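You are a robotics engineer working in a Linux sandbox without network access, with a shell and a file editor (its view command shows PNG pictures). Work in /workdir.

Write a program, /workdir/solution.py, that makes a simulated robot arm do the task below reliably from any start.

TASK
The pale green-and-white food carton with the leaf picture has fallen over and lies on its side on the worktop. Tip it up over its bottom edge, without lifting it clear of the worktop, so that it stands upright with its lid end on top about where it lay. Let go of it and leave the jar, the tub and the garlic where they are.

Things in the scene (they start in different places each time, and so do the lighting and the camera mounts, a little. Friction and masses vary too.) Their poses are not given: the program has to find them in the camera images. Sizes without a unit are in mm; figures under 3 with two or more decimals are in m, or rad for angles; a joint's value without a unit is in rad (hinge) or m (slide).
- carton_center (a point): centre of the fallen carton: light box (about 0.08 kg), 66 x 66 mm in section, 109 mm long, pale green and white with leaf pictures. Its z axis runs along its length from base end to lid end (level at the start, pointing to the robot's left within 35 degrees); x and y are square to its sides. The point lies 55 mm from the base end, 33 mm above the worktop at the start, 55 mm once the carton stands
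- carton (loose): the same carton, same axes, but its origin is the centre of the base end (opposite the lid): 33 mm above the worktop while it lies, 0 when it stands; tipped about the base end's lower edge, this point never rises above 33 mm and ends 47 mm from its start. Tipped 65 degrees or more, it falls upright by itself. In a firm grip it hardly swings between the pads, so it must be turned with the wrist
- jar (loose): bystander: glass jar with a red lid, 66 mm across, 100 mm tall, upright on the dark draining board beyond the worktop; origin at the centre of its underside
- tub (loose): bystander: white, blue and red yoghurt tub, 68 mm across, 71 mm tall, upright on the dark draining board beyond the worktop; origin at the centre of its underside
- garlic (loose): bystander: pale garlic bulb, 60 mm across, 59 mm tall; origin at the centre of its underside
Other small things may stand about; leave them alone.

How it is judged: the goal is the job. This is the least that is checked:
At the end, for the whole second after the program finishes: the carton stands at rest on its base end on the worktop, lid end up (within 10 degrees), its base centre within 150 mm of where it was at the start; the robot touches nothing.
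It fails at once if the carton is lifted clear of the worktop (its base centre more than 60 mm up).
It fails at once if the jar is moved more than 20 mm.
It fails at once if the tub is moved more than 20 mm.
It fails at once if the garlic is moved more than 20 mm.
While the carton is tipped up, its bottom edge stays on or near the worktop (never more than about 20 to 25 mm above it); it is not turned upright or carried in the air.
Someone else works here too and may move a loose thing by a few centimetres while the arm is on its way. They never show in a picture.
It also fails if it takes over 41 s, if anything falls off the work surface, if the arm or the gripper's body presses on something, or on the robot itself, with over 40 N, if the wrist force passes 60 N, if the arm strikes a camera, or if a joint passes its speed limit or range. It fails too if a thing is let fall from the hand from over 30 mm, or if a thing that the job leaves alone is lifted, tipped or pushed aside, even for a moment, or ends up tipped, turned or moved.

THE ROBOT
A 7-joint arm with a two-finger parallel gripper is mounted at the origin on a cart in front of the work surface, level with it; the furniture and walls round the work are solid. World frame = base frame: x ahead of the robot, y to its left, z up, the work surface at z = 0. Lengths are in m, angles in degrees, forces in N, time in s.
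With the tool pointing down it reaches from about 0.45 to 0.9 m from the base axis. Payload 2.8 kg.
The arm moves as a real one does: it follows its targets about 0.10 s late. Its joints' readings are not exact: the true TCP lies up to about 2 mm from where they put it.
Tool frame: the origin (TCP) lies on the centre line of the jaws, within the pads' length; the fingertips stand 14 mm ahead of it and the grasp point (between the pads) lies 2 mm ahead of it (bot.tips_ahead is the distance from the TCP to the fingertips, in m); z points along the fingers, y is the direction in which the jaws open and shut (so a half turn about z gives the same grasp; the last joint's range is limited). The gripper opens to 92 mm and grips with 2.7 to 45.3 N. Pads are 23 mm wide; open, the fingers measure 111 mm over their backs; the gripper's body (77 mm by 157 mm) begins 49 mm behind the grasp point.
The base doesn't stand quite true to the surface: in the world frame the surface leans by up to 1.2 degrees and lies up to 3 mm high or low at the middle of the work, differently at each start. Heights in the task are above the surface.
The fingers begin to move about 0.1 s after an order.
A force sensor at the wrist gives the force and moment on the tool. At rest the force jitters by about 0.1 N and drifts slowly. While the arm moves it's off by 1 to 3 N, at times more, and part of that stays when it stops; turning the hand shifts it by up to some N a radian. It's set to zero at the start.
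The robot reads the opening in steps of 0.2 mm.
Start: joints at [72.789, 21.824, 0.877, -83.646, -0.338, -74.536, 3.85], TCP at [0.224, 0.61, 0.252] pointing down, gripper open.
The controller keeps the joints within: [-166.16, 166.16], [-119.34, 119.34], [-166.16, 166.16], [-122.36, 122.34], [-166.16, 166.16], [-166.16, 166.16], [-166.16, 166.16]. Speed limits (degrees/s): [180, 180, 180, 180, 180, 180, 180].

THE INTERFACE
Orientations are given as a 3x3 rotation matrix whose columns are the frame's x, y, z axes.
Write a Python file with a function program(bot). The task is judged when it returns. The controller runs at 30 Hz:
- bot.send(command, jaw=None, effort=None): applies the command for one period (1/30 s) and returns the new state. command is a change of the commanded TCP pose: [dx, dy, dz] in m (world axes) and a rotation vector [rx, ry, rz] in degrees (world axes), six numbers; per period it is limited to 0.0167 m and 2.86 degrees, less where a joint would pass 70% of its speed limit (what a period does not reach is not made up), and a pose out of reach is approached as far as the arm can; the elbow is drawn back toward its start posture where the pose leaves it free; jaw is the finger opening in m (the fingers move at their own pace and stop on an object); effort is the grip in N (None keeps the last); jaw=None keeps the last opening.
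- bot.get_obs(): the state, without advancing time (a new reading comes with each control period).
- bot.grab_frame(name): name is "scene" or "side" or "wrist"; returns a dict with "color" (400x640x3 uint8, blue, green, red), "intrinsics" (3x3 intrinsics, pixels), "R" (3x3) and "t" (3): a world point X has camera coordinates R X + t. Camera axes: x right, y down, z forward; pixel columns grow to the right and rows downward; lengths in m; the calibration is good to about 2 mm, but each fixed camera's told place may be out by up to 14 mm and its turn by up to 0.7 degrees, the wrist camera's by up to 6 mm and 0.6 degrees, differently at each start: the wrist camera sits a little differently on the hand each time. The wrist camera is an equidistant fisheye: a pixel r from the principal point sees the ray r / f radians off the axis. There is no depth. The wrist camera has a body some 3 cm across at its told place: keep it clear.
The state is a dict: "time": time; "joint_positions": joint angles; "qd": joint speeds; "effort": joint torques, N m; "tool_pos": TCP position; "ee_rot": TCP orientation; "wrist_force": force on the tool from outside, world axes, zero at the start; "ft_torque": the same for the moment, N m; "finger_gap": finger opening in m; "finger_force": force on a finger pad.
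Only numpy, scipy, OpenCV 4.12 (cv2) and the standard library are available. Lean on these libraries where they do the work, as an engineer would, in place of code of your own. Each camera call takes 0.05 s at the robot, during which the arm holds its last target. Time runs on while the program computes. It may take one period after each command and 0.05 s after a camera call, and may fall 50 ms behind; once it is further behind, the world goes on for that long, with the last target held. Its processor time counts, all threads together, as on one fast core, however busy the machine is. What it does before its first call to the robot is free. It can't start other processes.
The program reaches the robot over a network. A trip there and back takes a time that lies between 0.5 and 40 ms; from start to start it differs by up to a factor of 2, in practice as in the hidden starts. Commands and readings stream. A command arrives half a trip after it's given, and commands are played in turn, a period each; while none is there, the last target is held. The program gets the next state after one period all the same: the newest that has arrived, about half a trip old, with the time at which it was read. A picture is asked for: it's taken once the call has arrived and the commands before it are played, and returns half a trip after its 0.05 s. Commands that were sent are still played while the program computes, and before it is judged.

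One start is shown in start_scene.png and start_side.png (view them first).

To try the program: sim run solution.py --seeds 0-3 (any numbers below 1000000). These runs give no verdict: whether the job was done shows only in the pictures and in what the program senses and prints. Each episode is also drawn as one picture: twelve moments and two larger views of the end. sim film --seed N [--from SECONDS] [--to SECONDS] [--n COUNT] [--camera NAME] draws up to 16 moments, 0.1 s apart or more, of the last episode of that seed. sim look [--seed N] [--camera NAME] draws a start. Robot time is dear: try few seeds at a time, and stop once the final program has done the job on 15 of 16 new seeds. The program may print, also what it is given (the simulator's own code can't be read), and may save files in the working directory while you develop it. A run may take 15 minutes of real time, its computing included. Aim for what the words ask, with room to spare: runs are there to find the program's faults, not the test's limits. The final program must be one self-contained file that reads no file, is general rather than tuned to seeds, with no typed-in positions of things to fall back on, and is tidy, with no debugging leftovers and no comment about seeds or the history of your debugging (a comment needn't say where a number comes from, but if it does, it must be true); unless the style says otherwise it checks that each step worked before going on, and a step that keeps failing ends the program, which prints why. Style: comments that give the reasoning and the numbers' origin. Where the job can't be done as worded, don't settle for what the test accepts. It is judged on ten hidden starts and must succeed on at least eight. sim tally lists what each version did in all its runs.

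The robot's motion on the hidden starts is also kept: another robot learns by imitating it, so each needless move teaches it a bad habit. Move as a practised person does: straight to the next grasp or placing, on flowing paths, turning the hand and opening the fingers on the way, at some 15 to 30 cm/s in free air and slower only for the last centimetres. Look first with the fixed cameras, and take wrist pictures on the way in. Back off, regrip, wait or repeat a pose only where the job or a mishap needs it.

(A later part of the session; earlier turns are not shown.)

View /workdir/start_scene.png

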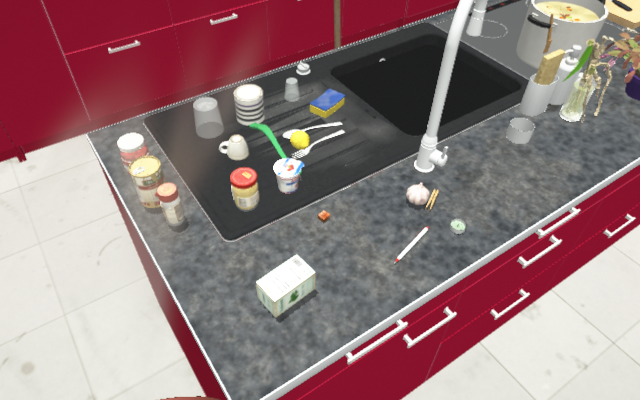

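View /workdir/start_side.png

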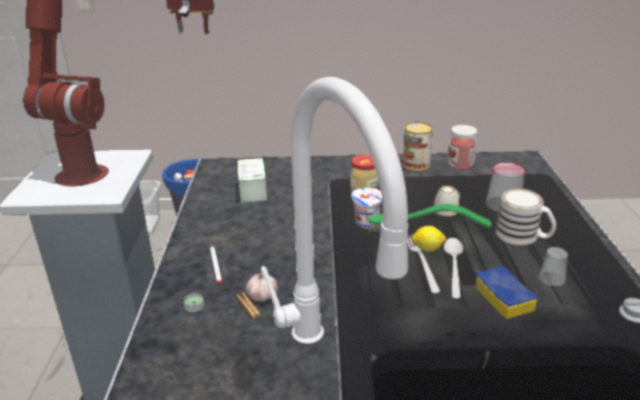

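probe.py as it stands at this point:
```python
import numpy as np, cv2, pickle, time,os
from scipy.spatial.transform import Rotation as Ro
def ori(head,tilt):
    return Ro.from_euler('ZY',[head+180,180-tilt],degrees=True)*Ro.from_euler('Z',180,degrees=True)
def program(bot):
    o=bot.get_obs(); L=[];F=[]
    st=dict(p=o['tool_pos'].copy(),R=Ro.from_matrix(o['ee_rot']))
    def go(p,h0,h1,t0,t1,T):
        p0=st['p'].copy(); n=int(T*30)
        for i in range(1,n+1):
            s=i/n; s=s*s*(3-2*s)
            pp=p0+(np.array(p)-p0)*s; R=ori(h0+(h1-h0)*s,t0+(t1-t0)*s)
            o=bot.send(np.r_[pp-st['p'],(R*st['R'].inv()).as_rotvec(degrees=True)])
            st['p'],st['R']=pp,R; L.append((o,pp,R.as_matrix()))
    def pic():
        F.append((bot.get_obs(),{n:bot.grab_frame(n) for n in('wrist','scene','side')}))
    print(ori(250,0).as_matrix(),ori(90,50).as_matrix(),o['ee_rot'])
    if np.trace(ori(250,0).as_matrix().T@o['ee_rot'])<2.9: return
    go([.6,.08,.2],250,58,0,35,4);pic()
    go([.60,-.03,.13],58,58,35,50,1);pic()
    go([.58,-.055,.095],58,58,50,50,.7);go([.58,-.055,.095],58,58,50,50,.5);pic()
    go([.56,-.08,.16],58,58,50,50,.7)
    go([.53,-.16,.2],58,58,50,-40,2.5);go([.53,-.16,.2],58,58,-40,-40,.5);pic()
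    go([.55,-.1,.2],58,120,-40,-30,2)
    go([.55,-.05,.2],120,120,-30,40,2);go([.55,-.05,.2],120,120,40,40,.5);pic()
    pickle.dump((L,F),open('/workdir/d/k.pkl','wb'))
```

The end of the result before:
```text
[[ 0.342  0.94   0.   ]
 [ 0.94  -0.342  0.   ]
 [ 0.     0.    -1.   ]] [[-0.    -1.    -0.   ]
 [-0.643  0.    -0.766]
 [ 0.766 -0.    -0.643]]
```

```bash
cd /workdir; sim run probe.py --seeds 0; ls pics; python3 -c "
import cv2,pickle,numpy as np
L,F=pickle.load(open('d/k.pkl','rb'))
cv2.imwrite('a.png',np.vstack([np.hstack([f[n]['color'] for n in ('wrist','scene','side')]) for o,f in F[:4]]))
"
```

View /workdir/a.png

```text
seed 0: ran (16.59 s)
  peaks (forces smoothed over 0.04 s; joint_speed as a share of its limit): {'wrist_N': 0.87, 'joint_speed': 0.36}
  printed:
    [[ 3.42020143e-01  9.39692621e-01  4.18853874e-17]
     [ 9.39692621e-01 -3.42020143e-01  1.15079156e-16]
     [ 1.22464680e-16  0.00000000e+00 -1.00000000e+00]] [[-1.66533454e-16 -1.00000000e+00 -1.11022302e-16]
     [-6.42787610e-01  1.66533454e-16 -7.66044443e-01]
     [ 7.66044443e-01 -1.11022302e-16 -6.42787610e-01]] [[ 3.42629267e-01  9.39463738e-01 -3.61525115e-03]
     [ 9.39470524e-01 -3.42628986e-01  7.16205718e-04]
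     [-5.65840532e-04 -3.64181493e-03 -9.99993208e-01]]
seed 0 drawn, picture: /workdir/pics/film_2_0.png
1 run
film_2_0.png
look_1.png
look_10.png
look_11.png
look_12.png
look_2.png
look_3.png
look_4.png
look_5.png
look_6.png
look_7.png
look_8.png
look_9.png
```

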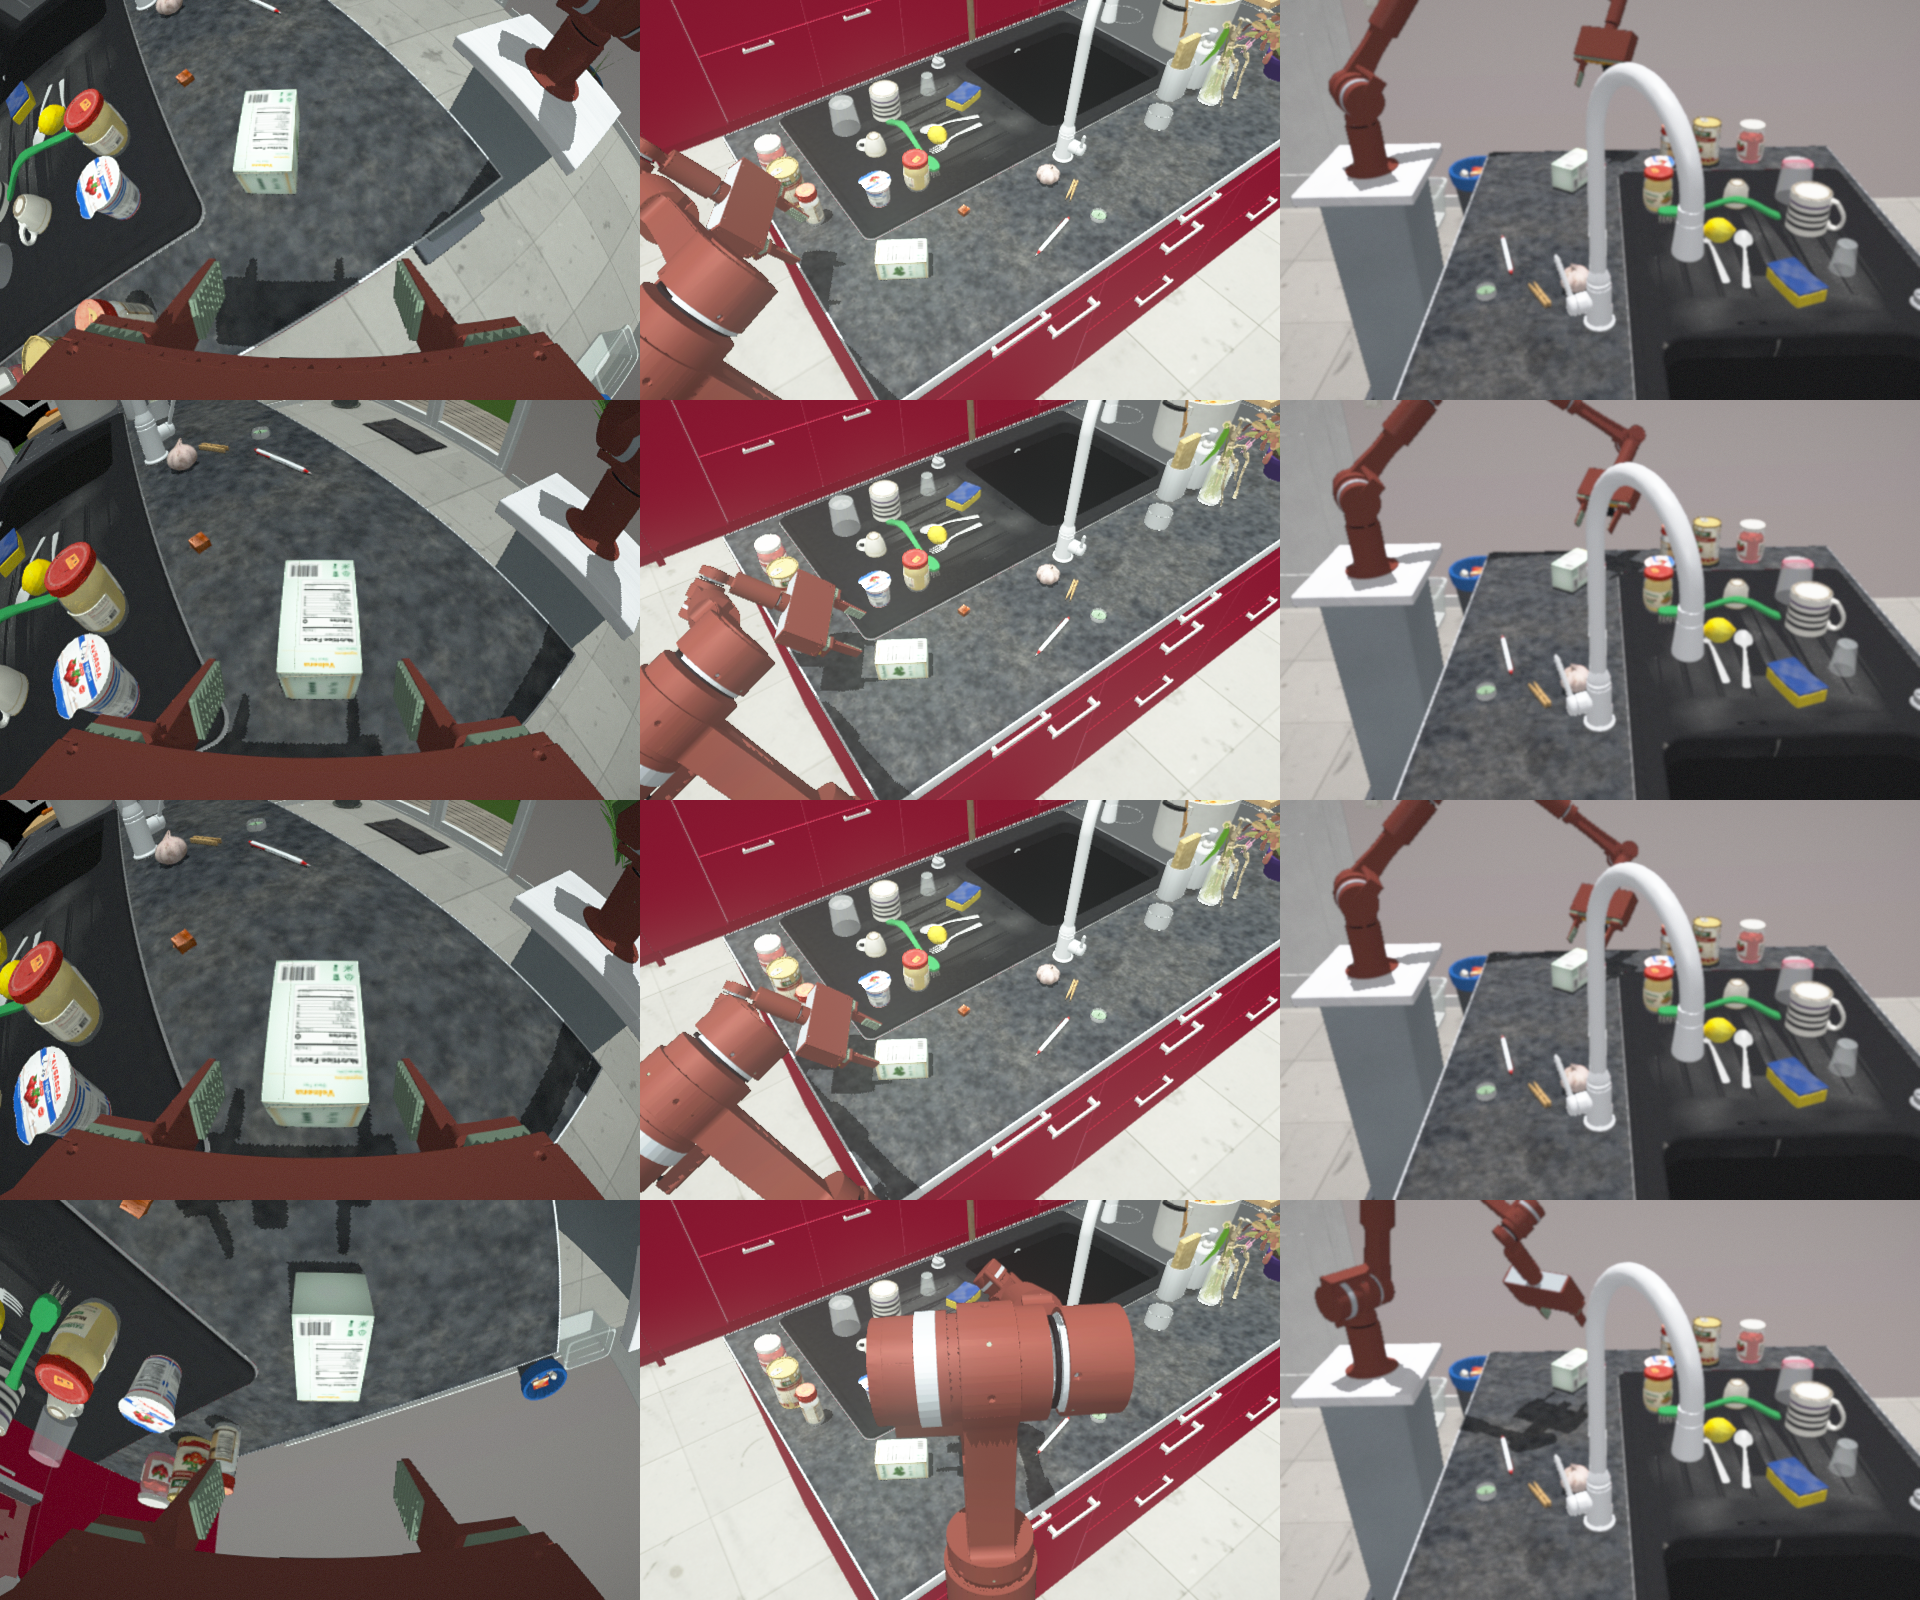

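```bash
cd /workdir; cat > kin.py <<'E'
import pickle,numpy as np
from scipy.optimize import least_squares
from scipy.spatial.transform import Rotation as Ro
np.set_printoptions(precision=4,suppress=True,linewidth=170)
L,F=pickle.load(open('d/k.pkl','rb'))
for o,p,R in L[::12]:
    print('%.2f'%o['time'],o['joint_positions'].round(1),((o['tool_pos']-p)*1e3).round(1),Ro.from_matrix(o['ee_rot']@R.T).as_rotvec(degrees=True).round(1),o['wrist_force'].round(1),o['ft_torque'].round(2))
Q=np.radians([o['joint_positions'] for o,_,_ in L[::4]]);P=np.array([o['tool_pos'] for o,_,_ in L[::4]]);RR=np.array([o['ee_rot'] for o,_,_ in L[::4]])
import itertools
def chain(Q,sg):
    R=Ro.identity(len(Q));Rs=[]
    for i,a in enumerate('zyzyzyz'):
        R=R*Ro.from_euler(a,Q[:,i]*sg[i]);Rs.append(R)
    return Rs
best=[]
for sg in itertools.product((1,-1),repeat=7):
    D=chain(Q,sg)[-1].inv()*Ro.from_matrix(RR);best.append(((D*D.mean().inv()).magnitude().mean(),sg,D.mean().as_rotvec(degrees=True)))
best.sort(key=lambda b:b[0]);print(best[:2]);sg=best[0][1]
Rs=[r.as_matrix() for r in chain(Q,sg)]
A=np.concatenate([np.tile(np.array([[0],[0],[1.]]),(len(Q),1,1))]+[Rs[i][:,:,:2] for i in (0,)]+[Rs[1][:,:,:1],Rs[2],Rs[3][:,:,:1],Rs[4],Rs[5][:,:,:1],Rs[6]],2)
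x=np.linalg.lstsq(A.reshape(-1,A.shape[2]),P.ravel(),rcond=None)[0];print(x,np.abs(A@x-P).max())
for o,f in F:
    w=f['wrist'];print(o['ee_rot'].T@(-w['R'].T@w['t']-o['tool_pos']))
E
python3 kin.py
```

```text
0.03 [ 72.9  22.    1.  -83.6  -0.2 -74.4   3.9] [-0.1  0.1  0. ] [0.  0.2 0. ] [ 0.2 -0.   0. ] [-0.01 -0.01 -0.  ]
0.43 [ 72.9  20.9  -0.2 -85.2  -0.2 -73.2   6.5] [-2.9  6.2  2.6] [-0.4 -0.   2.6] [-0.3 -0.2  0.6] [ 0.01  0.02 -0.  ]
0.83 [ 72.8  17.6  -3.8 -90.2   0.1 -69.5  16.1] [-7.5 10.2  3.5] [-1.   0.5  4.6] [-1.3 -0.7 -0. ] [-0.02  0.03 -0.  ]
1.23 [ 73.   13.6  -9.  -96.7  -1.8 -64.3  32.6] [-9.3 13.9  4.1] [-0.9  1.   6. ] [ 0.5  0.5 -0. ] [-0.04  0.05 -0.  ]
1.63 [  73.3   10.7  -14.7 -102.4   -7.3  -60.7   55.2] [-11.2  16.4   4.4] [-0.4  1.4  6.8] [ 0.8 -0.3  1.5] [-0.03  0.09 -0.01]
2.03 [  72.4   11.   -20.2 -104.7  -13.8  -61.1   80.2] [-13.   18.8   6.1] [0.6 1.4 7.1] [ 2.  -0.3  0.5] [ 0.02  0.14 -0.01]
2.43 [  68.1   15.9  -25.  -102.6  -16.4  -65.2  100.8] [-13.1  18.1   3.9] [1.2 1.  6.9] [ 1.  -0.9 -1.2] [ 0.1   0.12 -0.01]
2.83 [ 60.   24.  -28.1 -96.1 -14.5 -72.3 115.1] [-10.9  16.    4. ] [1.3 0.3 6.1] [ 0.4 -0.3  0.4] [ 0.18  0.05 -0.01]
3.23 [ 50.   32.1 -28.8 -87.4 -11.  -80.7 125.1] [-7.9 11.8  3.9] [ 1.  -0.2  4.7] [ 0.5 -2.1 -0.1] [ 0.23 -0.04 -0.01]
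3.63 [ 40.9  37.9 -27.7 -79.7  -8.5 -88.2 132.2] [-3.4  3.4  4.1] [ 0.5 -0.4  2.4] [-1.1 -1.6 -1. ] [ 0.22 -0.12 -0.  ]
4.22 [ 35.5  40.2 -24.6 -75.8  -8.3 -92.4 136.3] [ 2.7 -1.4  2.1] [ 0.1  0.1 -0.2] [-0.4 -1.6  0.7] [ 0.21 -0.15 -0.01]
4.62 [ 33.4  41.6 -23.2 -77.  -11.7 -92.  136.4] [ 3.4 14.7 12.7] [ 1.8 -1.1 -0.1] [-0.2 -1.6  0.7] [ 0.24 -0.16 -0.01]
5.02 [ 29.7  46.2 -22.7 -79.1 -17.6 -90.7 136. ] [2.8 9.1 9.2] [ 1.4 -0.8 -0.3] [ 0.4 -2.3  0.2] [ 0.3  -0.21 -0.  ]
5.60 [ 28.2  47.5 -21.6 -80.2 -20.2 -89.9 136.8] [6.2 4.1 5.9] [-0.1  0.2 -0. ] [-0.4 -1.   1.1] [ 0.33 -0.22 -0.01]
6.00 [ 26.7  47.2 -20.5 -84.2 -21.3 -86.2 138.2] [5.3 1.1 6.1] [-0.   0.1 -0.3] [ 0.3 -0.9  1.2] [ 0.32 -0.21 -0.  ]
6.40 [ 25.8  46.7 -19.3 -85.1 -22.1 -85.5 139. ] [ 3.4 -1.9  1.9] [ 0.  -0.  -0.2] [-0.3 -1.3  0.6] [ 0.31 -0.22 -0.01]
6.97 [ 25.1  45.7 -18.4 -85.7 -23.  -86.  139.3] [ 5.9  2.2 -8.6] [-0.   0.1 -0.2] [-0.2 -1.3  0.6] [ 0.34 -0.23 -0.01]
7.38 [ 24.6  40.7 -19.  -87.5 -24.7 -88.  137.1] [ 5.7  1.4 -5.8] [ 0.   0.  -0.2] [-0.  -1.3  0.8] [ 0.29 -0.2  -0.01]
7.78 [ 23.5  38.3 -18.4 -88.6 -24.6 -87.3 136.4] [ 3.4 -0.9  1.3] [-1.9  1.2 -0.2] [-0.4 -1.   0.4] [ 0.32 -0.21  0.  ]
8.18 [ 19.4  31.6 -16.8 -91.8 -19.9 -80.4 132.8] [4.2 1.5 0.4] [-3.6  2.4 -0.2] [-1.1 -0.7  0.6] [ 0.22 -0.15 -0.01]
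8.57 [ 11.1  22.8 -14.5 -96.3  -9.4 -70.3 123.2] [4.4 2.2 0.3] [-4.5  3.1 -0.1] [-0.2 -1.7 -0.7] [ 0.07 -0.06 -0.01]
8.97 [  -1.9   16.3  -11.6 -100.     8.6  -63.1  105.3] [3.6 2.2 0.5] [-4.5  3.2 -0. ] [-0.6 -2.4  1. ] [-0.12  0.04 -0.01]
9.38 [ -15.9   14.7   -8.8 -102.    29.   -63.5   84.5] [ 2.4 -0.6  1. ] [-3.8  2.6  0. ] [-0.8 -1.4 -0.2] [-0.26  0.17 -0.  ]
9.78 [ -25.8   15.7   -6.4 -102.8   42.   -67.9   71.4] [ 1.5 -4.5  3.4] [-2.   1.1 -0.1] [-0.4 -1.2 -0.6] [-0.36  0.22 -0.02]
10.18 [ -28.8   16.3   -4.5 -103.2   44.8  -69.2   68.8] [ 2.7 -2.1  2.6] [0.  0.2 0.1] [-0.5 -1.  -0.5] [-0.39  0.23 -0.02]
10.75 [ -30.1   16.2   -2.9 -103.4   44.4  -68.9   69.1] [ 2.7 -2.5  1.3] [ 0.2  0.2 -0.6] [-0.5 -1.5 -0.1] [-0.37  0.22 -0.02]
11.15 [ -30.7   17.5   -0.4 -101.    40.9  -72.2   66.8] [ 1.4 -5.1  2.5] [ 0.6  0.  -3.5] [-1.  -1.4 -0.8] [-0.4   0.18 -0.02]
11.55 [-30.2  20.6   3.4 -96.   33.7 -78.5  60.9] [ 1.  -7.9  2. ] [ 0.7  0.2 -4.9] [-0.5 -1.7 -0.7] [-0.41  0.07 -0.01]
11.95 [-28.1  23.3   7.5 -91.3  25.4 -84.3  53. ] [ 1.2 -7.5  1.9] [ 0.6  0.3 -4.5] [ 1.4 -2.1 -0.8] [-0.38 -0.05 -0.01]
12.35 [-25.7  25.   10.2 -88.5  18.8 -87.9  45.9] [ 1.9 -5.4  2. ] [ 0.3  0.3 -2.6] [ 0.7 -0.8 -0.8] [-0.33 -0.13 -0.  ]
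12.75 [-24.3  25.4  10.9 -87.7  16.4 -88.9  43. ] [ 3.  -2.1  1.9] [0.6 0.6 0.1] [-0.5 -1.5  0.1] [-0.3  -0.12  0.01]
13.15 [-20.8  21.7   9.1 -91.2  12.5 -82.3  45.3] [ 2.9 -8.4  1.6] [ 3.1  2.2 -0.4] [ 0.9 -2.  -0.4] [-0.26 -0.12 -0.01]
13.55 [-11.5  14.4   6.8 -99.5   1.6 -68.5  54.9] [ 3.9 -3.7  2.1] [ 4.6  2.8 -0.4] [ 0.  -0.9  0.1] [-0.11 -0.03 -0.02]
13.95 [   0.8    8.9    4.4 -109.6  -19.2  -56.3   75.6] [ 1.9 -4.   2.1] [ 4.4  2.9 -0.6] [-0.8 -1.8  0.7] [ 0.07  0.07 -0.02]
14.35 [  11.1    7.9    2.3 -117.   -42.   -52.7   99.2] [ 3.3 -1.9  3. ] [ 2.9  1.4 -0.4] [ 0.3 -1.3  0.5] [ 0.21  0.15 -0.02]
14.75 [  16.1    8.7   -0.1 -119.2  -50.6  -53.5  108.3] [ 3.3 -0.5  3.2] [ 0.2 -0.1 -0.3] [ 0.2 -1.4  0.5] [ 0.26  0.17 -0.02]
[(np.float64(2.9016225811541993e-16), (1, 1, 1, -1, 1, -1, 1), array([  0.,   0., 180.])), (np.float64(0.31711683729247464), (1, 1, 1, 1, -1, -1, -1), array([172.5535,  -1.0355,  -6.9102]))]
[ 0.2105 -0.      0.0671  0.     -0.     -0.0679  0.4877 -0.      0.     -0.04    0.4838  0.      0.      0.      0.2814] 1.1102230246251565e-15
[ 0.078   0.0096 -0.1278]
[ 0.078   0.0094 -0.1273]
[ 0.0781  0.0098 -0.1278]
[ 0.0781  0.0098 -0.1278]
[ 0.078   0.0098 -0.1278]
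```

```bash
cd /workdir; time (for s in $(seq 13 40); do sim look --seed $s >/dev/null; done); cat > reg.py <<'E'
import cv2,pickle,numpy as np,glob
o,F=pickle.load(open(glob.glob('d/p0*')[0],'rb'))
f=F['scene'];K=f['intrinsics'];R=f['R'];t=f['t'];C=-R.T@t
sift=cv2.SIFT_create(contrastThreshold=0.01)
k0,d0=sift.detectAndCompute(f['color'],None)
out={0:f}
for s in range(1,41):
    im=cv2.imread('pics/look_%d.png'%s);k,d=sift.detectAndCompute(im,None)
    m=[a for a,b in cv2.BFMatcher().knnMatch(d0,d,2) if a.distance<.75*b.distance]
    u0=np.array([k0[a.queryIdx].pt for a in m]);u=np.array([k[a.trainIdx].pt for a in m])
    r=np.c_[u0,np.ones(len(u0))]@np.linalg.inv(K).T@R;X=C-r*(C[2]/r[:,2:])
    g=(X[:,0]>.3)&(X[:,1]<.08)&(X[:,0]<1.15)
    ok,rv,tv,inl=cv2.solvePnPRansac(X[g],u[g],K,None,cv2.Rodrigues(R)[0],t.copy().reshape(3,1),True,reprojectionError=1.5)
    out[s]=dict(color=im,intrinsics=K,R=cv2.Rodrigues(rv)[0],t=tv.ravel());print(s,len(inl),(-out[s]['R'].T@tv.ravel()).round(3))
pickle.dump(out,open('d/looks.pkl','wb'))
L,F=pickle.load(open('d/k.pkl','rb'))
for o,p,R in L[:10]: print(o['time'],(o['tool_pos']-p)*1e3)
E
python3 reg.py
```

```text
1 1005 [-0.023  0.146  0.926]
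2 1198 [-0.039  0.126  0.928]
3 1085 [-0.032  0.135  0.931]
4 1135 [-0.023  0.148  0.94 ]
5 1009 [-0.032  0.154  0.919]
6 1150 [-0.021  0.153  0.941]
7 958 [-0.048  0.133  0.915]
8 1046 [-0.053  0.144  0.938]
9 912 [-0.035  0.158  0.92 ]
10 1127 [-0.049  0.146  0.915]
11 977 [-0.046  0.151  0.94 ]
12 1053 [-0.019  0.141  0.935]
13 1163 [-0.028  0.143  0.92 ]
14 1017 [-0.028  0.141  0.917]
15 904 [-0.053  0.144  0.917]
16 1024 [-0.041  0.119  0.939]
17 1137 [-0.031  0.131  0.921]
18 1145 [-0.031  0.141  0.941]
19 1067 [-0.031  0.12   0.933]
20 876 [-0.044  0.137  0.914]
21 1046 [-0.038  0.14   0.947]
22 974 [-0.053  0.15   0.928]
23 1038 [-0.037  0.123  0.921]
24 1068 [-0.035  0.141  0.918]
25 848 [-0.04   0.129  0.915]
26 1096 [-0.049  0.154  0.922]
27 1106 [-0.025  0.156  0.936]
28 1109 [-0.041  0.144  0.946]
29 1117 [-0.019  0.14   0.953]
30 1041 [-0.043  0.137  0.946]
31 953 [-0.05   0.124  0.925]
32 1027 [-0.027  0.126  0.92 ]
33 1049 [-0.051  0.142  0.927]
34 1044 [-0.023  0.122  0.923]
35 1094 [-0.045  0.15   0.915]
36 1121 [-0.042  0.12   0.917]
37 1059 [-0.048  0.119  0.944]
38 1018 [-0.034  0.158  0.942]
39 1066 [-0.032  0.124  0.941]
40 1191 [-0.019  0.13   0.918]
0.0333 [-0.05868302  0.12313167  0.02609009]
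0.0667 [-0.29428924  0.45126534  0.05377836]
0.1 [-0.49440247  0.95967411  0.13858212]
0.1333 [-0.81658162  1.64507634  0.26519082]
0.1667 [-1.0109736   2.53089312  0.53942622]
0.2 [-1.005252    3.43136544  1.05850022]
0.2333 [-1.13033346  4.04556736  1.50511111]
0.2667 [-1.28977878  4.47337683  1.80504994]
0.3 [-1.50002088  4.8268474   1.99298537]
0.3333 [-1.71624976  5.14117809  2.15851629]

real	1m17.050s
user	0m1.055s
sys	0m0.261s
```

```bash
cd /workdir; cat > vis.py <<'E'
import itertools
import cv2
import numpy as np
from scipy.ndimage import gaussian_filter1d, map_coordinates
from scipy.optimize import least_squares
from scipy.spatial.transform import Rotation

LENGTH, WIDTH = 0.109, 0.066
LYING = np.array([LENGTH, WIDTH, WIDTH])
STANDING = np.array([WIDTH, WIDTH, LENGTH])
CORNERS = np.array(list(itertools.product((-0.5, 0.5), (-0.5, 0.5), (0.0, 1.0))))

class View:
    def __init__(self, frame, fisheye):
        self.K, self.R, self.t = frame["intrinsics"], frame["R"], frame["t"]
        self.eye = -self.R.T @ self.t
        self.fisheye = fisheye
        self.pale = frame["color"].min(axis=2).astype(np.float32)
        self.pale = np.minimum(np.minimum(*cv2.split(frame["color"])[:2]), frame["color"][..., 2]).astype(np.float32)

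    def project(self, points):
        c = points @ self.R.T + self.t
        if self.fisheye:
            r = np.maximum(np.hypot(c[..., 0], c[..., 1]), 1e-9)
            scale = np.arctan2(r, c[..., 2]) / r
        else:
            scale = 1.0 / c[..., 2]
        return c[..., :2] * scale[..., None] * np.diag(self.K)[:2] + self.K[:2, 2]

    def sample(self, pixels):
        pixels = pixels.astype(np.float32)
        return cv2.remap(self.pale, pixels, None, cv2.INTER_LINEAR)

def place(local, pose):
    c, s = np.cos(pose[3]), np.sin(pose[3])
    return local @ np.array([[c, s, 0], [-s, c, 0], [0, 0, 1]]) + pose[:3]

def match_outline(view, size, pose, reach, headings):
    cell, half = 0.003, 36
    top = pose[2] + size[2]
    n = int(reach / cell) + half
    offsets = np.arange(-n, n + 1) * cell
    x, y = np.meshgrid(pose[0] + offsets, pose[1] + offsets)
    plan = view.sample(view.project(np.dstack([x, y, np.full_like(x, top)])))
    worktop = np.percentile(plan[plan > 0], 40)
    plan = np.clip(plan / worktop, 1.1, 2.0).astype(np.float32)
    best = (-1.0, pose)
    for heading in headings:
        rays = place(CORNERS * size, np.r_[pose[:3], heading]) - view.eye
        flat = view.eye[:2] + rays[:, :2] * (top - view.eye[2]) / rays[:, 2:]
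        hull = cv2.convexHull(np.rint(((flat - pose[:2]) / cell + half) * 16).astype(np.int32))
        inside = cv2.fillConvexPoly(np.zeros((2 * half + 1,) * 2, np.float32), hull, 1.0, shift=4)
        ring = cv2.dilate(inside, np.ones((9, 9))) - inside
        score = cv2.matchTemplate(plan, inside / inside.sum() - ring / ring.sum(), cv2.TM_CCORR) / 0.9
        _, peak, _, (col, row) = cv2.minMaxLoc(score)
        if peak > best[0]:
            best = (peak, np.array([x[0, col + half], y[row + half, 0], pose[2], heading]))
    return best

def outline(view, size, pose):
    eye = place(view.eye - pose[:3], np.array([0, 0, 0, -pose[3]]))
    low, high = CORNERS[0] * size, CORNERS[-1] * size
    points, tangents = [], []
    for a, b in itertools.combinations(CORNERS * size, 2):
        along = a != b
        facing = np.where(a == high, eye > high, eye < low)
        if along.sum() == 1 and facing[~along].sum() == 1:
            points.append(a + np.linspace(0.12, 0.88, 12)[:, None] * (b - a))
            tangents.append(np.tile(b - a, (12, 1)))
    return np.vstack(points), np.vstack(tangents)

def fit_edges(view, size, pose, z_sigma, dbg=None):
    z0 = pose[2]
    px_per_m = view.K[0, 0] / np.linalg.norm(view.eye - pose[:3])
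    for span in (0.010, 0.005, 0.003):
        local, tangents = outline(view, size, pose)
        pixels = view.project(place(local, pose))
        along = view.project(place(local + 0.01 * tangents, pose)) - pixels
        normals = along[:, ::-1] * [1, -1] / np.linalg.norm(along, axis=1, keepdims=True)
        middle = view.project(place(np.array([0, 0, size[2] / 2]), pose))
        normals *= np.sign(np.sum(normals * (pixels - middle), axis=1, keepdims=True))
        width = max(3.0, span * px_per_m)
        steps = np.arange(-width, width, 0.25)
        profile = view.sample(pixels[:, None] + steps[:, None] * normals[:, None])
        drop = -gaussian_filter1d(np.sqrt(profile), 4, axis=1, order=1, mode="nearest")
        k = drop.argmax(axis=1)
        strength = drop.max(axis=1)
        found = pixels + steps[k, None] * normals
        good = strength > 0.08
        def residuals(p):
            miss = np.sum((view.project(place(local, p)) - found) * normals, axis=1)
            return np.r_[miss[good], 3*(p[2] - z0) / z_sigma]
        pose = least_squares(residuals, pose, loss="soft_l1", f_scale=0.7, x_scale=[1, 1, 1, 20], max_nfev=8).x
    r=residuals(pose)[:-1]
    support = np.sum(np.abs(r) < 1.5) / len(local)
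    if dbg is not None: dbg.update(found=found,good=good,r=r,strength=strength,px=view.project(place(local,pose)))
    return support, pose
E
cat > t1.py <<'E'
from vis import *
import pickle,time
np.set_printoptions(precision=4,suppress=True)
Lk=pickle.load(open('d/looks.pkl','rb'));P=[];T=[]
for s,f in Lk.items():
    t=time.process_time();v=View(f,False)
    sc,p=match_outline(v,LYING,np.array([.55,-.05,0,0]),.35,np.radians(np.arange(50,131,10)))
    sc2,p=match_outline(v,LYING,p,.02,p[3]+np.radians(np.arange(-9,10,3)))
    d={};su,p=fit_edges(v,LYING,p,.0005,d)
    print(s,'%.2f %.2f %.2f'%(sc,sc2,su),p[:3],'%.1f'%np.degrees(p[3]),'%.3f'%(time.process_time()-t));P.append(p)
P=np.array(P);print(P.min(0),P.max(0));np.save('d/P.npy',P)
L,F=pickle.load(open('d/k.pkl','rb'))
for o,f in F:
    t=time.process_time();v=View(f['wrist'],True);p=P[0]+[.03,-.03,0,.1]
    sc,p=match_outline(v,LYING,p,.06,p[3]+np.radians(np.arange(-20,21,5)))
    sc2,p=match_outline(v,LYING,p,.02,p[3]+np.radians(np.arange(-4,5,2)));p0=p
    d={};su,p=fit_edges(v,LYING,p,.01,d)
    print('%.2f %.2f %.2f'%(sc,sc2,su),p0,p,'%.3f'%(time.process_time()-t),d['r'].std())
    im=cv2.resize(f['wrist']['color'],None,fx=2,fy=2)
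    for a,b in zip(d['px'],d['found']): cv2.circle(im,tuple(np.rint(a*2+.5).astype(int)),1,(0,0,255),-1)
    T.append(im[100:800,400:900])
cv2.imwrite('a.png',np.hstack(T[:4]))
E
OMP_NUM_THREADS=1 python3 t1.py
```

View /workdir/a.png

```text
0 0.75 0.73 0.94 [ 0.5462 -0.1076 -0.    ] 56.9 0.063
1 0.68 0.70 0.88 [ 0.4794 -0.0227 -0.    ] 123.3 0.055
2 0.79 0.81 0.97 [ 0.5114 -0.1019 -0.    ] 59.9 0.059
3 0.66 0.68 0.72 [ 0.4674 -0.102  -0.    ] 95.4 0.069
4 0.66 0.64 0.81 [ 0.5698 -0.0781 -0.    ] 60.7 0.061
5 0.58 0.59 0.67 [ 0.5425 -0.035   0.    ] 72.9 0.067
6 0.69 0.66 0.75 [ 0.5164 -0.091  -0.    ] 77.1 0.066
7 0.62 0.61 0.72 [ 0.5348 -0.0271 -0.    ] 71.3 0.062
8 0.63 0.64 0.67 [ 0.4948 -0.0341 -0.    ] 124.5 0.067
9 0.62 0.62 0.75 [ 0.5164 -0.0991 -0.    ] 109.6 0.062
10 0.76 0.74 0.96 [ 0.5639 -0.1116  0.    ] 63.8 0.062
11 0.79 0.80 0.99 [ 0.505  -0.0791 -0.    ] 56.8 0.061
12 0.61 0.65 0.57 [ 0.4526 -0.0568 -0.    ] 121.3 0.056
13 0.70 0.72 0.85 [ 0.4746 -0.1093 -0.    ] 125.3 0.049
14 0.75 0.73 0.89 [ 0.5087 -0.092  -0.    ] 117.0 0.053
15 0.63 0.62 0.90 [ 0.5506 -0.0406 -0.    ] 59.5 0.051
16 0.64 0.63 0.78 [ 0.5213 -0.0796 -0.    ] 76.6 0.054
17 0.72 0.71 0.89 [ 0.5408 -0.1126 -0.    ] 77.1 0.051
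18 0.72 0.72 0.75 [ 0.5254 -0.052  -0.    ] 61.1 0.055
19 0.74 0.75 0.96 [ 0.5282 -0.0267 -0.    ] 60.8 0.054
20 0.81 0.84 1.00 [ 0.4688 -0.0739 -0.    ] 93.0 0.050
21 0.60 0.60 0.89 [ 0.5542 -0.0644 -0.    ] 60.7 0.057
22 0.60 0.55 0.74 [ 0.4846 -0.1073 -0.    ] 101.1 0.068
23 0.74 0.77 0.99 [ 0.5213 -0.1277 -0.    ] 92.2 0.054
24 0.59 0.53 0.74 [ 0.4909 -0.0823 -0.    ] 88.8 0.058
25 0.70 0.74 1.00 [ 0.4857 -0.1308 -0.    ] 79.7 0.062
26 0.71 0.70 0.89 [ 0.4907 -0.1039 -0.    ] 106.0 0.054
27 0.68 0.66 0.69 [ 0.5332 -0.0935 -0.    ] 72.3 0.056
28 0.71 0.67 0.85 [ 0.5643 -0.0326 -0.    ] 59.0 0.060
29 0.76 0.78 0.96 [ 0.4848 -0.0719  0.    ] 73.6 0.057
30 0.71 0.72 0.92 [ 0.4777 -0.079  -0.    ] 95.5 0.060
31 0.57 0.56 0.69 [ 0.5379 -0.1229 -0.    ] 85.2 0.060
32 0.62 0.63 0.79 [ 0.4901 -0.0635 -0.    ] 77.8 0.057
33 0.70 0.72 0.92 [ 0.4716 -0.0895 -0.    ] 122.4 0.065
34 0.61 0.62 0.74 [ 0.4561 -0.0262 -0.    ] 98.1 0.062
35 0.68 0.72 0.76 [ 0.4639 -0.0826 -0.    ] 123.5 0.059
36 0.65 0.64 0.74 [ 0.486  -0.0845 -0.    ] 81.9 0.058
37 0.63 0.65 0.85 [ 0.4974 -0.0705 -0.    ] 80.2 0.050
38 0.58 0.59 0.76 [ 0.4954 -0.1009 -0.    ] 99.3 0.063
39 0.68 0.70 0.88 [ 0.4913 -0.031  -0.    ] 72.1 0.063
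40 0.69 0.68 0.88 [ 0.5529 -0.0555 -0.    ] 59.7 0.048
[ 0.4526 -0.1308 -0.      0.9917] [ 0.5698 -0.0227  0.      2.1876]
0.76 0.82 0.85 [ 0.5492 -0.1016 -0.      1.0932] [ 0.5497 -0.1051 -0.0063  1.0337] 0.046 1.1127239765378936
0.81 0.85 0.83 [ 0.5492 -0.1016 -0.      1.0233] [ 0.5463 -0.1041 -0.0066  1.0111] 0.043 1.1523435214459534
0.79 0.86 0.68 [ 0.5492 -0.1016 -0.      1.0233] [ 0.5472 -0.1023 -0.0045  1.0084] 0.037 1.344645903444124
0.82 0.87 0.83 [ 0.5522 -0.0926 -0.      0.971 ] [ 0.5534 -0.0927 -0.0025  0.9962] 0.037 1.0128119593766631
0.73 0.79 0.75 [ 0.5462 -0.1046 -0.      0.9535] [ 0.546  -0.1035 -0.0031  1.0166] 0.040 1.1238254625026052
```

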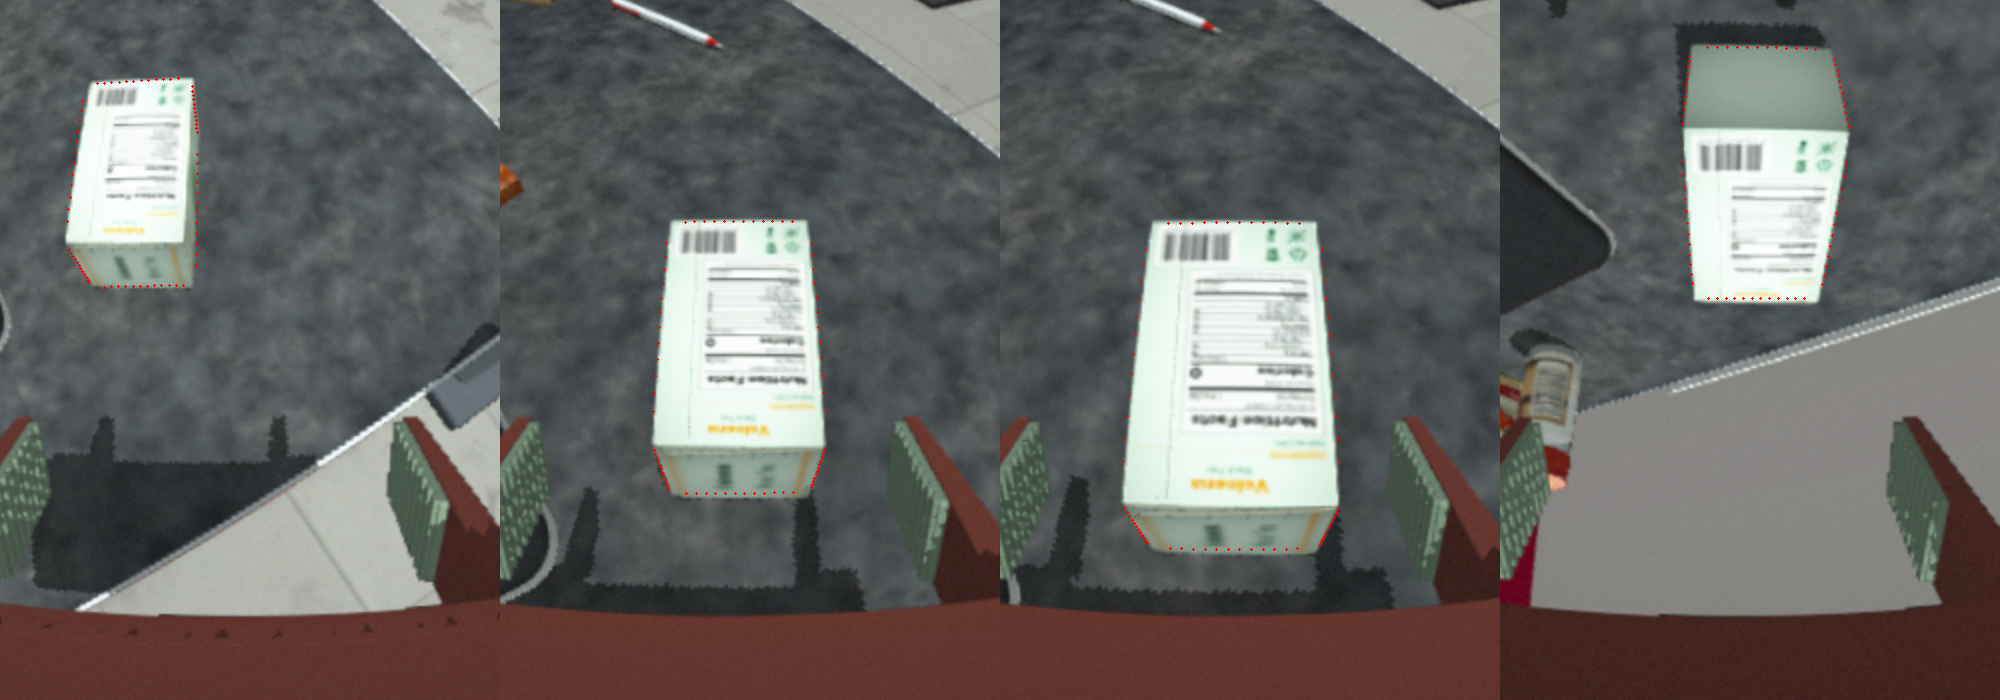

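```bash
cd /workdir; cat > t2.py <<'E'
import numpy as np
from scipy.spatial.transform import Rotation as Ro
def span(q4):
    return np.linalg.norm(np.array([-.0679,0,.4877])+Ro.from_euler('y',-q4,degrees=True).apply([-.04,0,.4838]))
for q in (-100,-110,-115,-118,-120,-122.3): print(q,span(q))
def d(p,h,t):
    h,t=np.radians([h,t]);w=p+.2834*np.array([np.cos(h)*np.sin(t),np.sin(h)*np.sin(t),np.cos(t)])
    return np.hypot(np.hypot(*w[:2])-.0671,w[2]-.2105)
T=np.arange(-60,100)
P=list(np.load('d/P.npy'))+[np.array([x,y,0,np.radians(h)]) for x in(.42,.45) for y in (0,-.12) for h in(55,90,125)]
for p in P:
    h=np.degrees(p[3]);u=np.array([np.cos(p[3]),np.sin(p[3]),0])
    g=p[:3]+.03*u+[0,0,.045]; e=p[:3]-(.0545+.045)*u+[0,0,.085]
    a=T[[d(g,h,t)>span(-119) for t in T]]; b=T[[d(e,h,t-90)>span(-119) for t in T]]
    f=lambda a:(int(a.min()),int(a.max()),len(a)==a.max()-a.min()+1) if len(a) else None
    print(p[:2].round(3),round(h),f(a),f(b))
E
python3 t2.py
```

```text
-100 0.6074190609319927
-110 0.5383239653360494
-115 0.5022067224960439
-118 0.4800733547328437
-120 0.46513419943538875
-122.3 0.44777947098361626
[ 0.546 -0.108] 57 (-24, 99, np.True_) (-60, 99, np.False_)
[ 0.479 -0.023] 123 (-60, -23, np.True_) (-60, 99, np.True_)
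[ 0.511 -0.102] 60 (-3, 99, np.True_) (-60, 12, np.True_)
[ 0.467 -0.102] 95 (-60, -36, np.True_) (-60, 92, np.True_)
[ 0.57  -0.078] 61 (-42, 99, np.True_) (-60, 99, np.True_)
[ 0.543 -0.035] 73 (-23, 99, np.True_) (-60, 99, np.True_)
[ 0.516 -0.091] 77 (-60, 99, np.False_) (-60, 99, np.True_)
[ 0.535 -0.027] 71 (-13, 99, np.True_) (-60, 99, np.False_)
[ 0.495 -0.034] 125 (-60, -17, np.True_) (-60, 99, np.True_)
[ 0.516 -0.099] 110 (-60, -6, np.True_) (-60, 99, np.True_)
[ 0.564 -0.112] 64 (-60, 99, np.True_) (-60, 99, np.True_)
[ 0.505 -0.079] 57 (1, 99, np.True_) (-60, -17, np.True_)
[ 0.453 -0.057] 121 (-60, -31, np.True_) (-60, 93, np.True_)
[ 0.475 -0.109] 125 (-60, -18, np.True_) (-60, 99, np.True_)
[ 0.509 -0.092] 117 (-60, -9, np.True_) (-60, 99, np.True_)
[ 0.551 -0.041] 59 (-18, 99, np.True_) (-60, 99, np.False_)
[ 0.521 -0.08 ] 77 (-60, 99, np.False_) (-60, 99, np.True_)
[ 0.541 -0.113] 77 (-60, 99, np.True_) (-60, 99, np.True_)
[ 0.525 -0.052] 61 (-7, 99, np.True_) (-60, -6, np.True_)
[ 0.528 -0.027] 61 (-7, 99, np.True_) (-60, -17, np.True_)
[ 0.469 -0.074] 93 (-60, 99, np.False_) (-60, 85, np.True_)
[ 0.554 -0.064] 61 (-24, 99, np.True_) (-60, 99, np.False_)
[ 0.485 -0.107] 101 (-60, -22, np.True_) (-60, 99, np.True_)
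[ 0.521 -0.128] 92 (-60, 99, np.False_) (-60, 99, np.True_)
[ 0.491 -0.082] 89 (-60, 99, np.False_) (-60, 95, np.True_)
[ 0.486 -0.131] 80 (-60, 99, np.False_) (-60, 96, np.True_)
[ 0.491 -0.104] 106 (-60, -17, np.True_) (-60, 99, np.True_)
[ 0.533 -0.094] 72 (-60, 99, np.True_) (-60, 99, np.True_)
[ 0.564 -0.033] 59 (-24, 99, np.True_) (-60, 99, np.False_)
[ 0.485 -0.072] 74 (25, 99, np.True_) (-60, 49, np.True_)
[ 0.478 -0.079] 96 (-60, 99, np.False_) (-60, 92, np.True_)
[ 0.538 -0.123] 85 (-60, 99, np.True_) (-60, 99, np.True_)
[ 0.49  -0.064] 78 (28, 99, np.True_) (-60, 67, np.True_)
[ 0.472 -0.09 ] 122 (-60, -21, np.True_) (-60, 99, np.True_)
[ 0.456 -0.026] 98 (-60, 99, np.False_) (-60, 76, np.True_)
[ 0.464 -0.083] 124 (-60, -23, np.True_) (-60, 98, np.True_)
[ 0.486 -0.084] 82 (-60, 99, np.False_) (-60, 84, np.True_)
[ 0.497 -0.071] 80 (-60, 99, np.False_) (-60, 85, np.True_)
[ 0.495 -0.101] 99 (-60, -18, np.True_) (-60, 99, np.True_)
[ 0.491 -0.031] 72 (15, 99, np.True_) (-60, 17, np.True_)
[ 0.553 -0.056] 60 (-21, 99, np.True_) (-60, 99, np.False_)
[0.42 0.  ] 55 (29, 99, np.True_) None
[0.42 0.  ] 90 (83, 99, np.True_) (-60, 32, np.True_)
[0.42 0.  ] 125 (-60, -46, np.True_) (-60, 81, np.True_)
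[ 0.42 -0.12] 55 (37, 99, np.True_) (-60, -29, np.True_)
[ 0.42 -0.12] 90 None (-60, 73, np.True_)
[ 0.42 -0.12] 125 (-60, -32, np.True_) (-60, 91, np.True_)
[0.45 0.  ] 55 (19, 99, np.True_) (-60, -58, np.True_)
[0.45 0.  ] 90 (68, 99, np.True_) (-60, 50, np.True_)
[0.45 0.  ] 125 (-60, -35, np.True_) (-60, 90, np.True_)
[ 0.45 -0.12] 55 (23, 99, np.True_) (-60, -21, np.True_)
[ 0.45 -0.12] 90 (-60, -47, np.True_) (-60, 84, np.True_)
[ 0.45 -0.12] 125 (-60, -23, np.True_) (-60, 97, np.True_)
```

```bash
cd /workdir; cat > arm.py <<'E'
import numpy as np
from scipy.spatial.transform import Rotation as Ro
AX=np.array([[0,0,1],[0,1,0],[0,0,1],[0,-1,0],[0,0,1],[0,-1,0],[0,0,1.]])
LK=np.array([[0,.0671,.2105],[0,0,0],[0,-.0679,.4877],[0,0,0],[0,-.04,.4838],[0,0,0],[0,0,.2814]])
Q0=np.radians([72.789, 21.824, 0.877, -83.646, -0.338, -74.536, 3.85])
def fk(q):
    Rs=Ro.from_rotvec(AX*q[:,None]).as_matrix();R=np.eye(3);p=np.zeros(3);O=[];A=[]
    for i in range(7):
        O.append(p);A.append(R@AX[i]);R=R@Rs[i];p=p+R@LK[i]
    O=np.array(O);A=np.array(A)
    return p,R@np.diag([-1,-1,1]),np.vstack([np.cross(A,p-O).T,A.T]),O
def ori(head,tilt):
    return (Ro.from_euler('ZY',[head+180,180-tilt],degrees=True)*Ro.from_euler('Z',180,degrees=True)).as_matrix()
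def ik(q,p,R,n=30,k=.5):
    for i in range(n):
        pp,RR,J,_=fk(q);e=np.r_[p-pp,Ro.from_matrix(R@RR.T).as_rotvec()];Jp=np.linalg.pinv(J)
        nv=np.linalg.svd(J)[2][-1]
        dq=Jp@e+nv*np.clip(-k*q[2]*nv[2]/(nv[2]**2+.05),-.1,.1)
        q=q+dq*min(1,.4/np.abs(dq).max())
        if np.abs(dq).max()<2e-3:break
    return q
E
cat > t3.py <<'E'
from arm import *
import pickle
np.set_printoptions(precision=3,suppress=True,linewidth=150)
print(fk(Q0)[:2])
L,F=pickle.load(open('d/k.pkl','rb'))
Q=np.radians([o['joint_positions'] for o,_,_ in L]);T=np.array([o['time'] for o,_,_ in L])
print(fk(Q[100])[0]-L[100][0]['tool_pos'])
A=[];b=[]
for i in range(6,len(Q)-6,6):
    n=np.linalg.svd(fk(Q[i])[2])[2][-1];n*=np.sign(n[2])
    v=n@(Q[i+3]-Q[i-3])/6
    A.append(n*(Q0-Q[i]));b.append(v)
    if i%18==0:print(T[i],n,'%.4f'%v,'%.3f %.3f'%(n@(Q0-Q[i]),A[-1][2]))
A=np.array(A);b=np.array(b);x=np.linalg.lstsq(A,b,rcond=None)[0];print(x*100,(A@x-b).std(),b.std())
E
python3 t3.py
```

```text
(array([0.224, 0.61 , 0.252]), array([[ 0.345,  0.939, -0.   ],
       [ 0.939, -0.345, -0.   ],
       [-0.   , -0.   , -1.   ]]))
[-0. -0. -0.]
0.6333 [-0.566 -0.123  0.734 -0.122 -0.265  0.005  0.202] 0.0004 -0.001 0.034
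1.2333 [-0.608 -0.136  0.724 -0.113 -0.218 -0.003  0.167] 0.0015 -0.007 0.125
1.8333 [-0.631 -0.148  0.714 -0.104 -0.197 -0.026  0.144] 0.0027 -0.022 0.229
2.4333 [-0.58  -0.193  0.705 -0.101 -0.272 -0.061  0.202] 0.0041 -0.190 0.318
3.0333 [-0.47  -0.249  0.693 -0.103 -0.373 -0.072  0.287] 0.0051 -0.443 0.358
3.6333 [-0.399 -0.259  0.701 -0.108 -0.411 -0.055  0.315] 0.0061 -0.571 0.349
4.4167 [-0.394 -0.242  0.711 -0.113 -0.408 -0.057  0.312] 0.0051 -0.664 0.307
5.0167 [-0.391 -0.246  0.69  -0.112 -0.424 -0.11   0.326] 0.0041 -0.807 0.284
5.8 [-0.404 -0.24   0.679 -0.112 -0.426 -0.13   0.328] 0.0034 -0.898 0.260
6.4 [-0.42  -0.231  0.674 -0.113 -0.422 -0.137  0.327] 0.0026 -0.968 0.237
7.175 [-0.439 -0.225  0.686 -0.112 -0.394 -0.144  0.314] 0.0021 -0.985 0.232
7.775 [-0.462 -0.22   0.698 -0.112 -0.363 -0.142  0.295] 0.0019 -0.977 0.235
8.375 [-0.52  -0.188  0.707 -0.114 -0.328 -0.073  0.261] 0.0022 -0.974 0.205
8.975 [-0.591 -0.149  0.715 -0.113 -0.253  0.027  0.198] 0.0031 -0.978 0.156
9.575 [-0.611 -0.133  0.724 -0.11  -0.203  0.1    0.148] 0.0039 -1.025 0.107
10.175 [-0.61  -0.125  0.727 -0.11  -0.193  0.125  0.137] 0.0026 -1.079 0.068
10.95 [-0.611 -0.117  0.729 -0.111 -0.188  0.122  0.138] 0.0025 -1.137 0.036
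11.55 [-0.586 -0.103  0.736 -0.117 -0.213  0.116  0.175] 0.0015 -1.154 -0.033
12.15 [-0.564 -0.084  0.744 -0.122 -0.231  0.088  0.212] -0.0001 -1.156 -0.106
12.75 [-0.557 -0.077  0.747 -0.124 -0.235  0.07   0.225] -0.0008 -1.145 -0.130
13.35 [-0.597 -0.09   0.738 -0.12  -0.202  0.031  0.188] -0.0020 -1.172 -0.093
13.95 [-0.655 -0.099  0.72  -0.11  -0.128 -0.03   0.115] -0.0035 -1.116 -0.044
14.55 [-0.667 -0.103  0.716 -0.104 -0.103 -0.071  0.078] -0.0049 -0.968 -0.001
[ 0.175 -0.289  1.36   1.631  2.584 -0.914 -0.505] 0.00038146597545224675 0.0026011625238166374
```

```bash
cd /workdir; cat >> arm.py <<'E'
def step(q,p,R,k=.014):
    for i in range(2):
        pp,RR,J,_=fk(q);e=np.r_[p-pp,Ro.from_matrix(R@RR.T).as_rotvec()];Jp=np.linalg.pinv(J)
        dq=Jp@e
        if i==0:
            z=np.zeros(7);z[2]=k*(Q0[2]-q[2]);dq+=z-Jp@(J@z)
        q=q+dq
    return q
E
cat > t4.py <<'E'
from arm import *
import pickle
np.set_printoptions(precision=1,suppress=True,linewidth=150)
L,F=pickle.load(open('d/k.pkl','rb'))
for k in (.012,.0167,.02):
  q=Q0.copy();S=[]
  for o,p,R in L: q=step(q,p+[.003,-.002,.002],R,k);S.append(q)
  D=np.degrees(S)[:-3]-np.array([o['joint_positions'] for o,_,_ in L])[3:];print(k,np.abs(D).max(0))
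def q4(p,h,t,q3=0):
    R=ori(h,t);w=p-.2814*R[:,2]
    q=ik(np.radians([0,30,0,-95,0,-60,100]),p,R);return np.degrees(q)
T=np.arange(-30,91,10);print(T)
for x,y in((.42,-.07),(.45,-.02),(.45,-.12),(.48,-.07),(.52,-.07)):
  for h in(55,75,90,105,125):
    u=np.array([np.cos(np.radians(h)),np.sin(np.radians(h)),0]);c=np.array([x,y,0])
    g=c+.03*u+[0,0,.045]; e=c-(.0545+.045)*u+[0,0,.085]
    print(x,y,h,np.array([-q4(g,h,t)[3] for t in T]).round().astype(int),np.array([-q4(e,h,t-90)[3] for t in T[3:]]).round().astype(int))
E
python3 t4.py
```

```text
0.012 [4.6 1.  5.9 0.9 2.1 1.  2. ]
0.0167 [3.6 1.4 4.9 0.9 2.3 0.9 1.9]
0.02 [5.7 2.1 7.6 1.4 3.7 1.4 2.9]
[-30 -20 -10   0  10  20  30  40  50  60  70  80  90]
0.42 -0.07 55 [128 127 126 124 122 119 116 113 110 107 104 101  99] [121 122 124 125 126 127 128 128 129 129]
0.42 -0.07 75 [124 125 125 126 126 125 123 122 120 117 115 113 111] [106 108 110 112 114 116 118 120 122 124]
0.42 -0.07 90 [120 123 125 127 128 129 129 129 128 126 125 123 121] [ 96  98 100 102 105 108 111 114 118 121]
0.42 -0.07 105 [118 121 124 128 131 134 136 136 136 136 134 133 130] [ 86  88  91  94  97 101 105 109 114 118]
0.42 -0.07 125 [114 119 124 129 134 139 143 146 148 148 147 146 143] [ 76  78  81  84  88  93  98 103 109 115]
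0.45 -0.02 55 [127 125 123 121 118 114 110 107 103 100  97  94  92] [124 126 127 128 129 129 129 128 128 127]
0.45 -0.02 75 [122 122 122 122 121 120 118 115 113 110 108 106 104] [109 110 112 114 116 117 119 120 122 123]
0.45 -0.02 90 [119 120 122 123 124 124 124 123 121 119 118 116 113] [ 98 100 102 104 106 109 111 114 117 119]
0.45 -0.02 105 [116 118 121 124 127 129 130 130 130 129 127 126 123] [ 87  89  92  94  97 101 104 108 112 116]
0.45 -0.02 125 [112 116 121 125 130 134 138 140 141 141 141 139 137] [ 75  77  80  83  87  92  97 102 107 113]
0.45 -0.12 55 [122 122 121 120 118 115 113 110 107 104 102  99  97] [113 115 116 118 119 120 121 122 122 123]
0.45 -0.12 75 [117 119 120 121 121 121 121 119 118 116 114 112 110] [ 98 100 102 104 106 108 111 113 116 118]
0.45 -0.12 90 [114 117 119 122 124 126 127 127 127 125 124 122 120] [ 87  89  91  94  97 100 104 107 111 115]
0.45 -0.12 105 [111 115 119 123 127 130 133 135 135 135 134 133 130] [ 77  79  82  85  89  93  97 102 107 112]
0.45 -0.12 125 [108 113 119 124 130 136 141 144 146 147 147 146 143] [ 65  68  71  75  80  85  90  96 102 109]
0.48 -0.07 55 [121 120 119 117 114 111 108 104 101  98  95  92  90] [116 118 120 121 121 122 122 122 122 122]
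0.48 -0.07 75 [116 117 118 118 118 117 115 114 112 109 107 105 103] [101 102 104 106 108 110 112 114 115 117]
0.48 -0.07 90 [113 115 117 119 120 121 122 121 120 119 117 116 114] [ 89  91  93  96  98 101 104 107 110 114]
0.48 -0.07 105 [110 113 117 120 123 126 128 129 129 129 128 126 124] [ 78  80  83  86  89  93  97 102 106 111]
0.48 -0.07 125 [106 111 116 121 126 132 136 139 141 141 141 140 137] [ 65  67  71  75  79  84  89  95 101 107]
0.52 -0.07 55 [116 115 113 111 108 105 102  98  95  91  89  86  84] [113 115 116 117 118 118 118 118 117 117]
0.52 -0.07 75 [111 112 112 112 112 111 110 108 106 104 102 100  98] [ 97  98 100 102 104 105 107 109 110 112]
0.52 -0.07 90 [108 110 112 113 115 116 116 116 115 114 112 111 109] [ 84  86  88  91  93  96  99 102 105 109]
0.52 -0.07 105 [104 108 111 115 118 121 123 124 124 124 123 121 120] [ 72  74  77  80  84  88  92  96 101 105]
0.52 -0.07 125 [101 106 111 116 121 126 131 134 136 137 137 135 133] [ 57  60  63  67  72  78  83  89  95 101]
```

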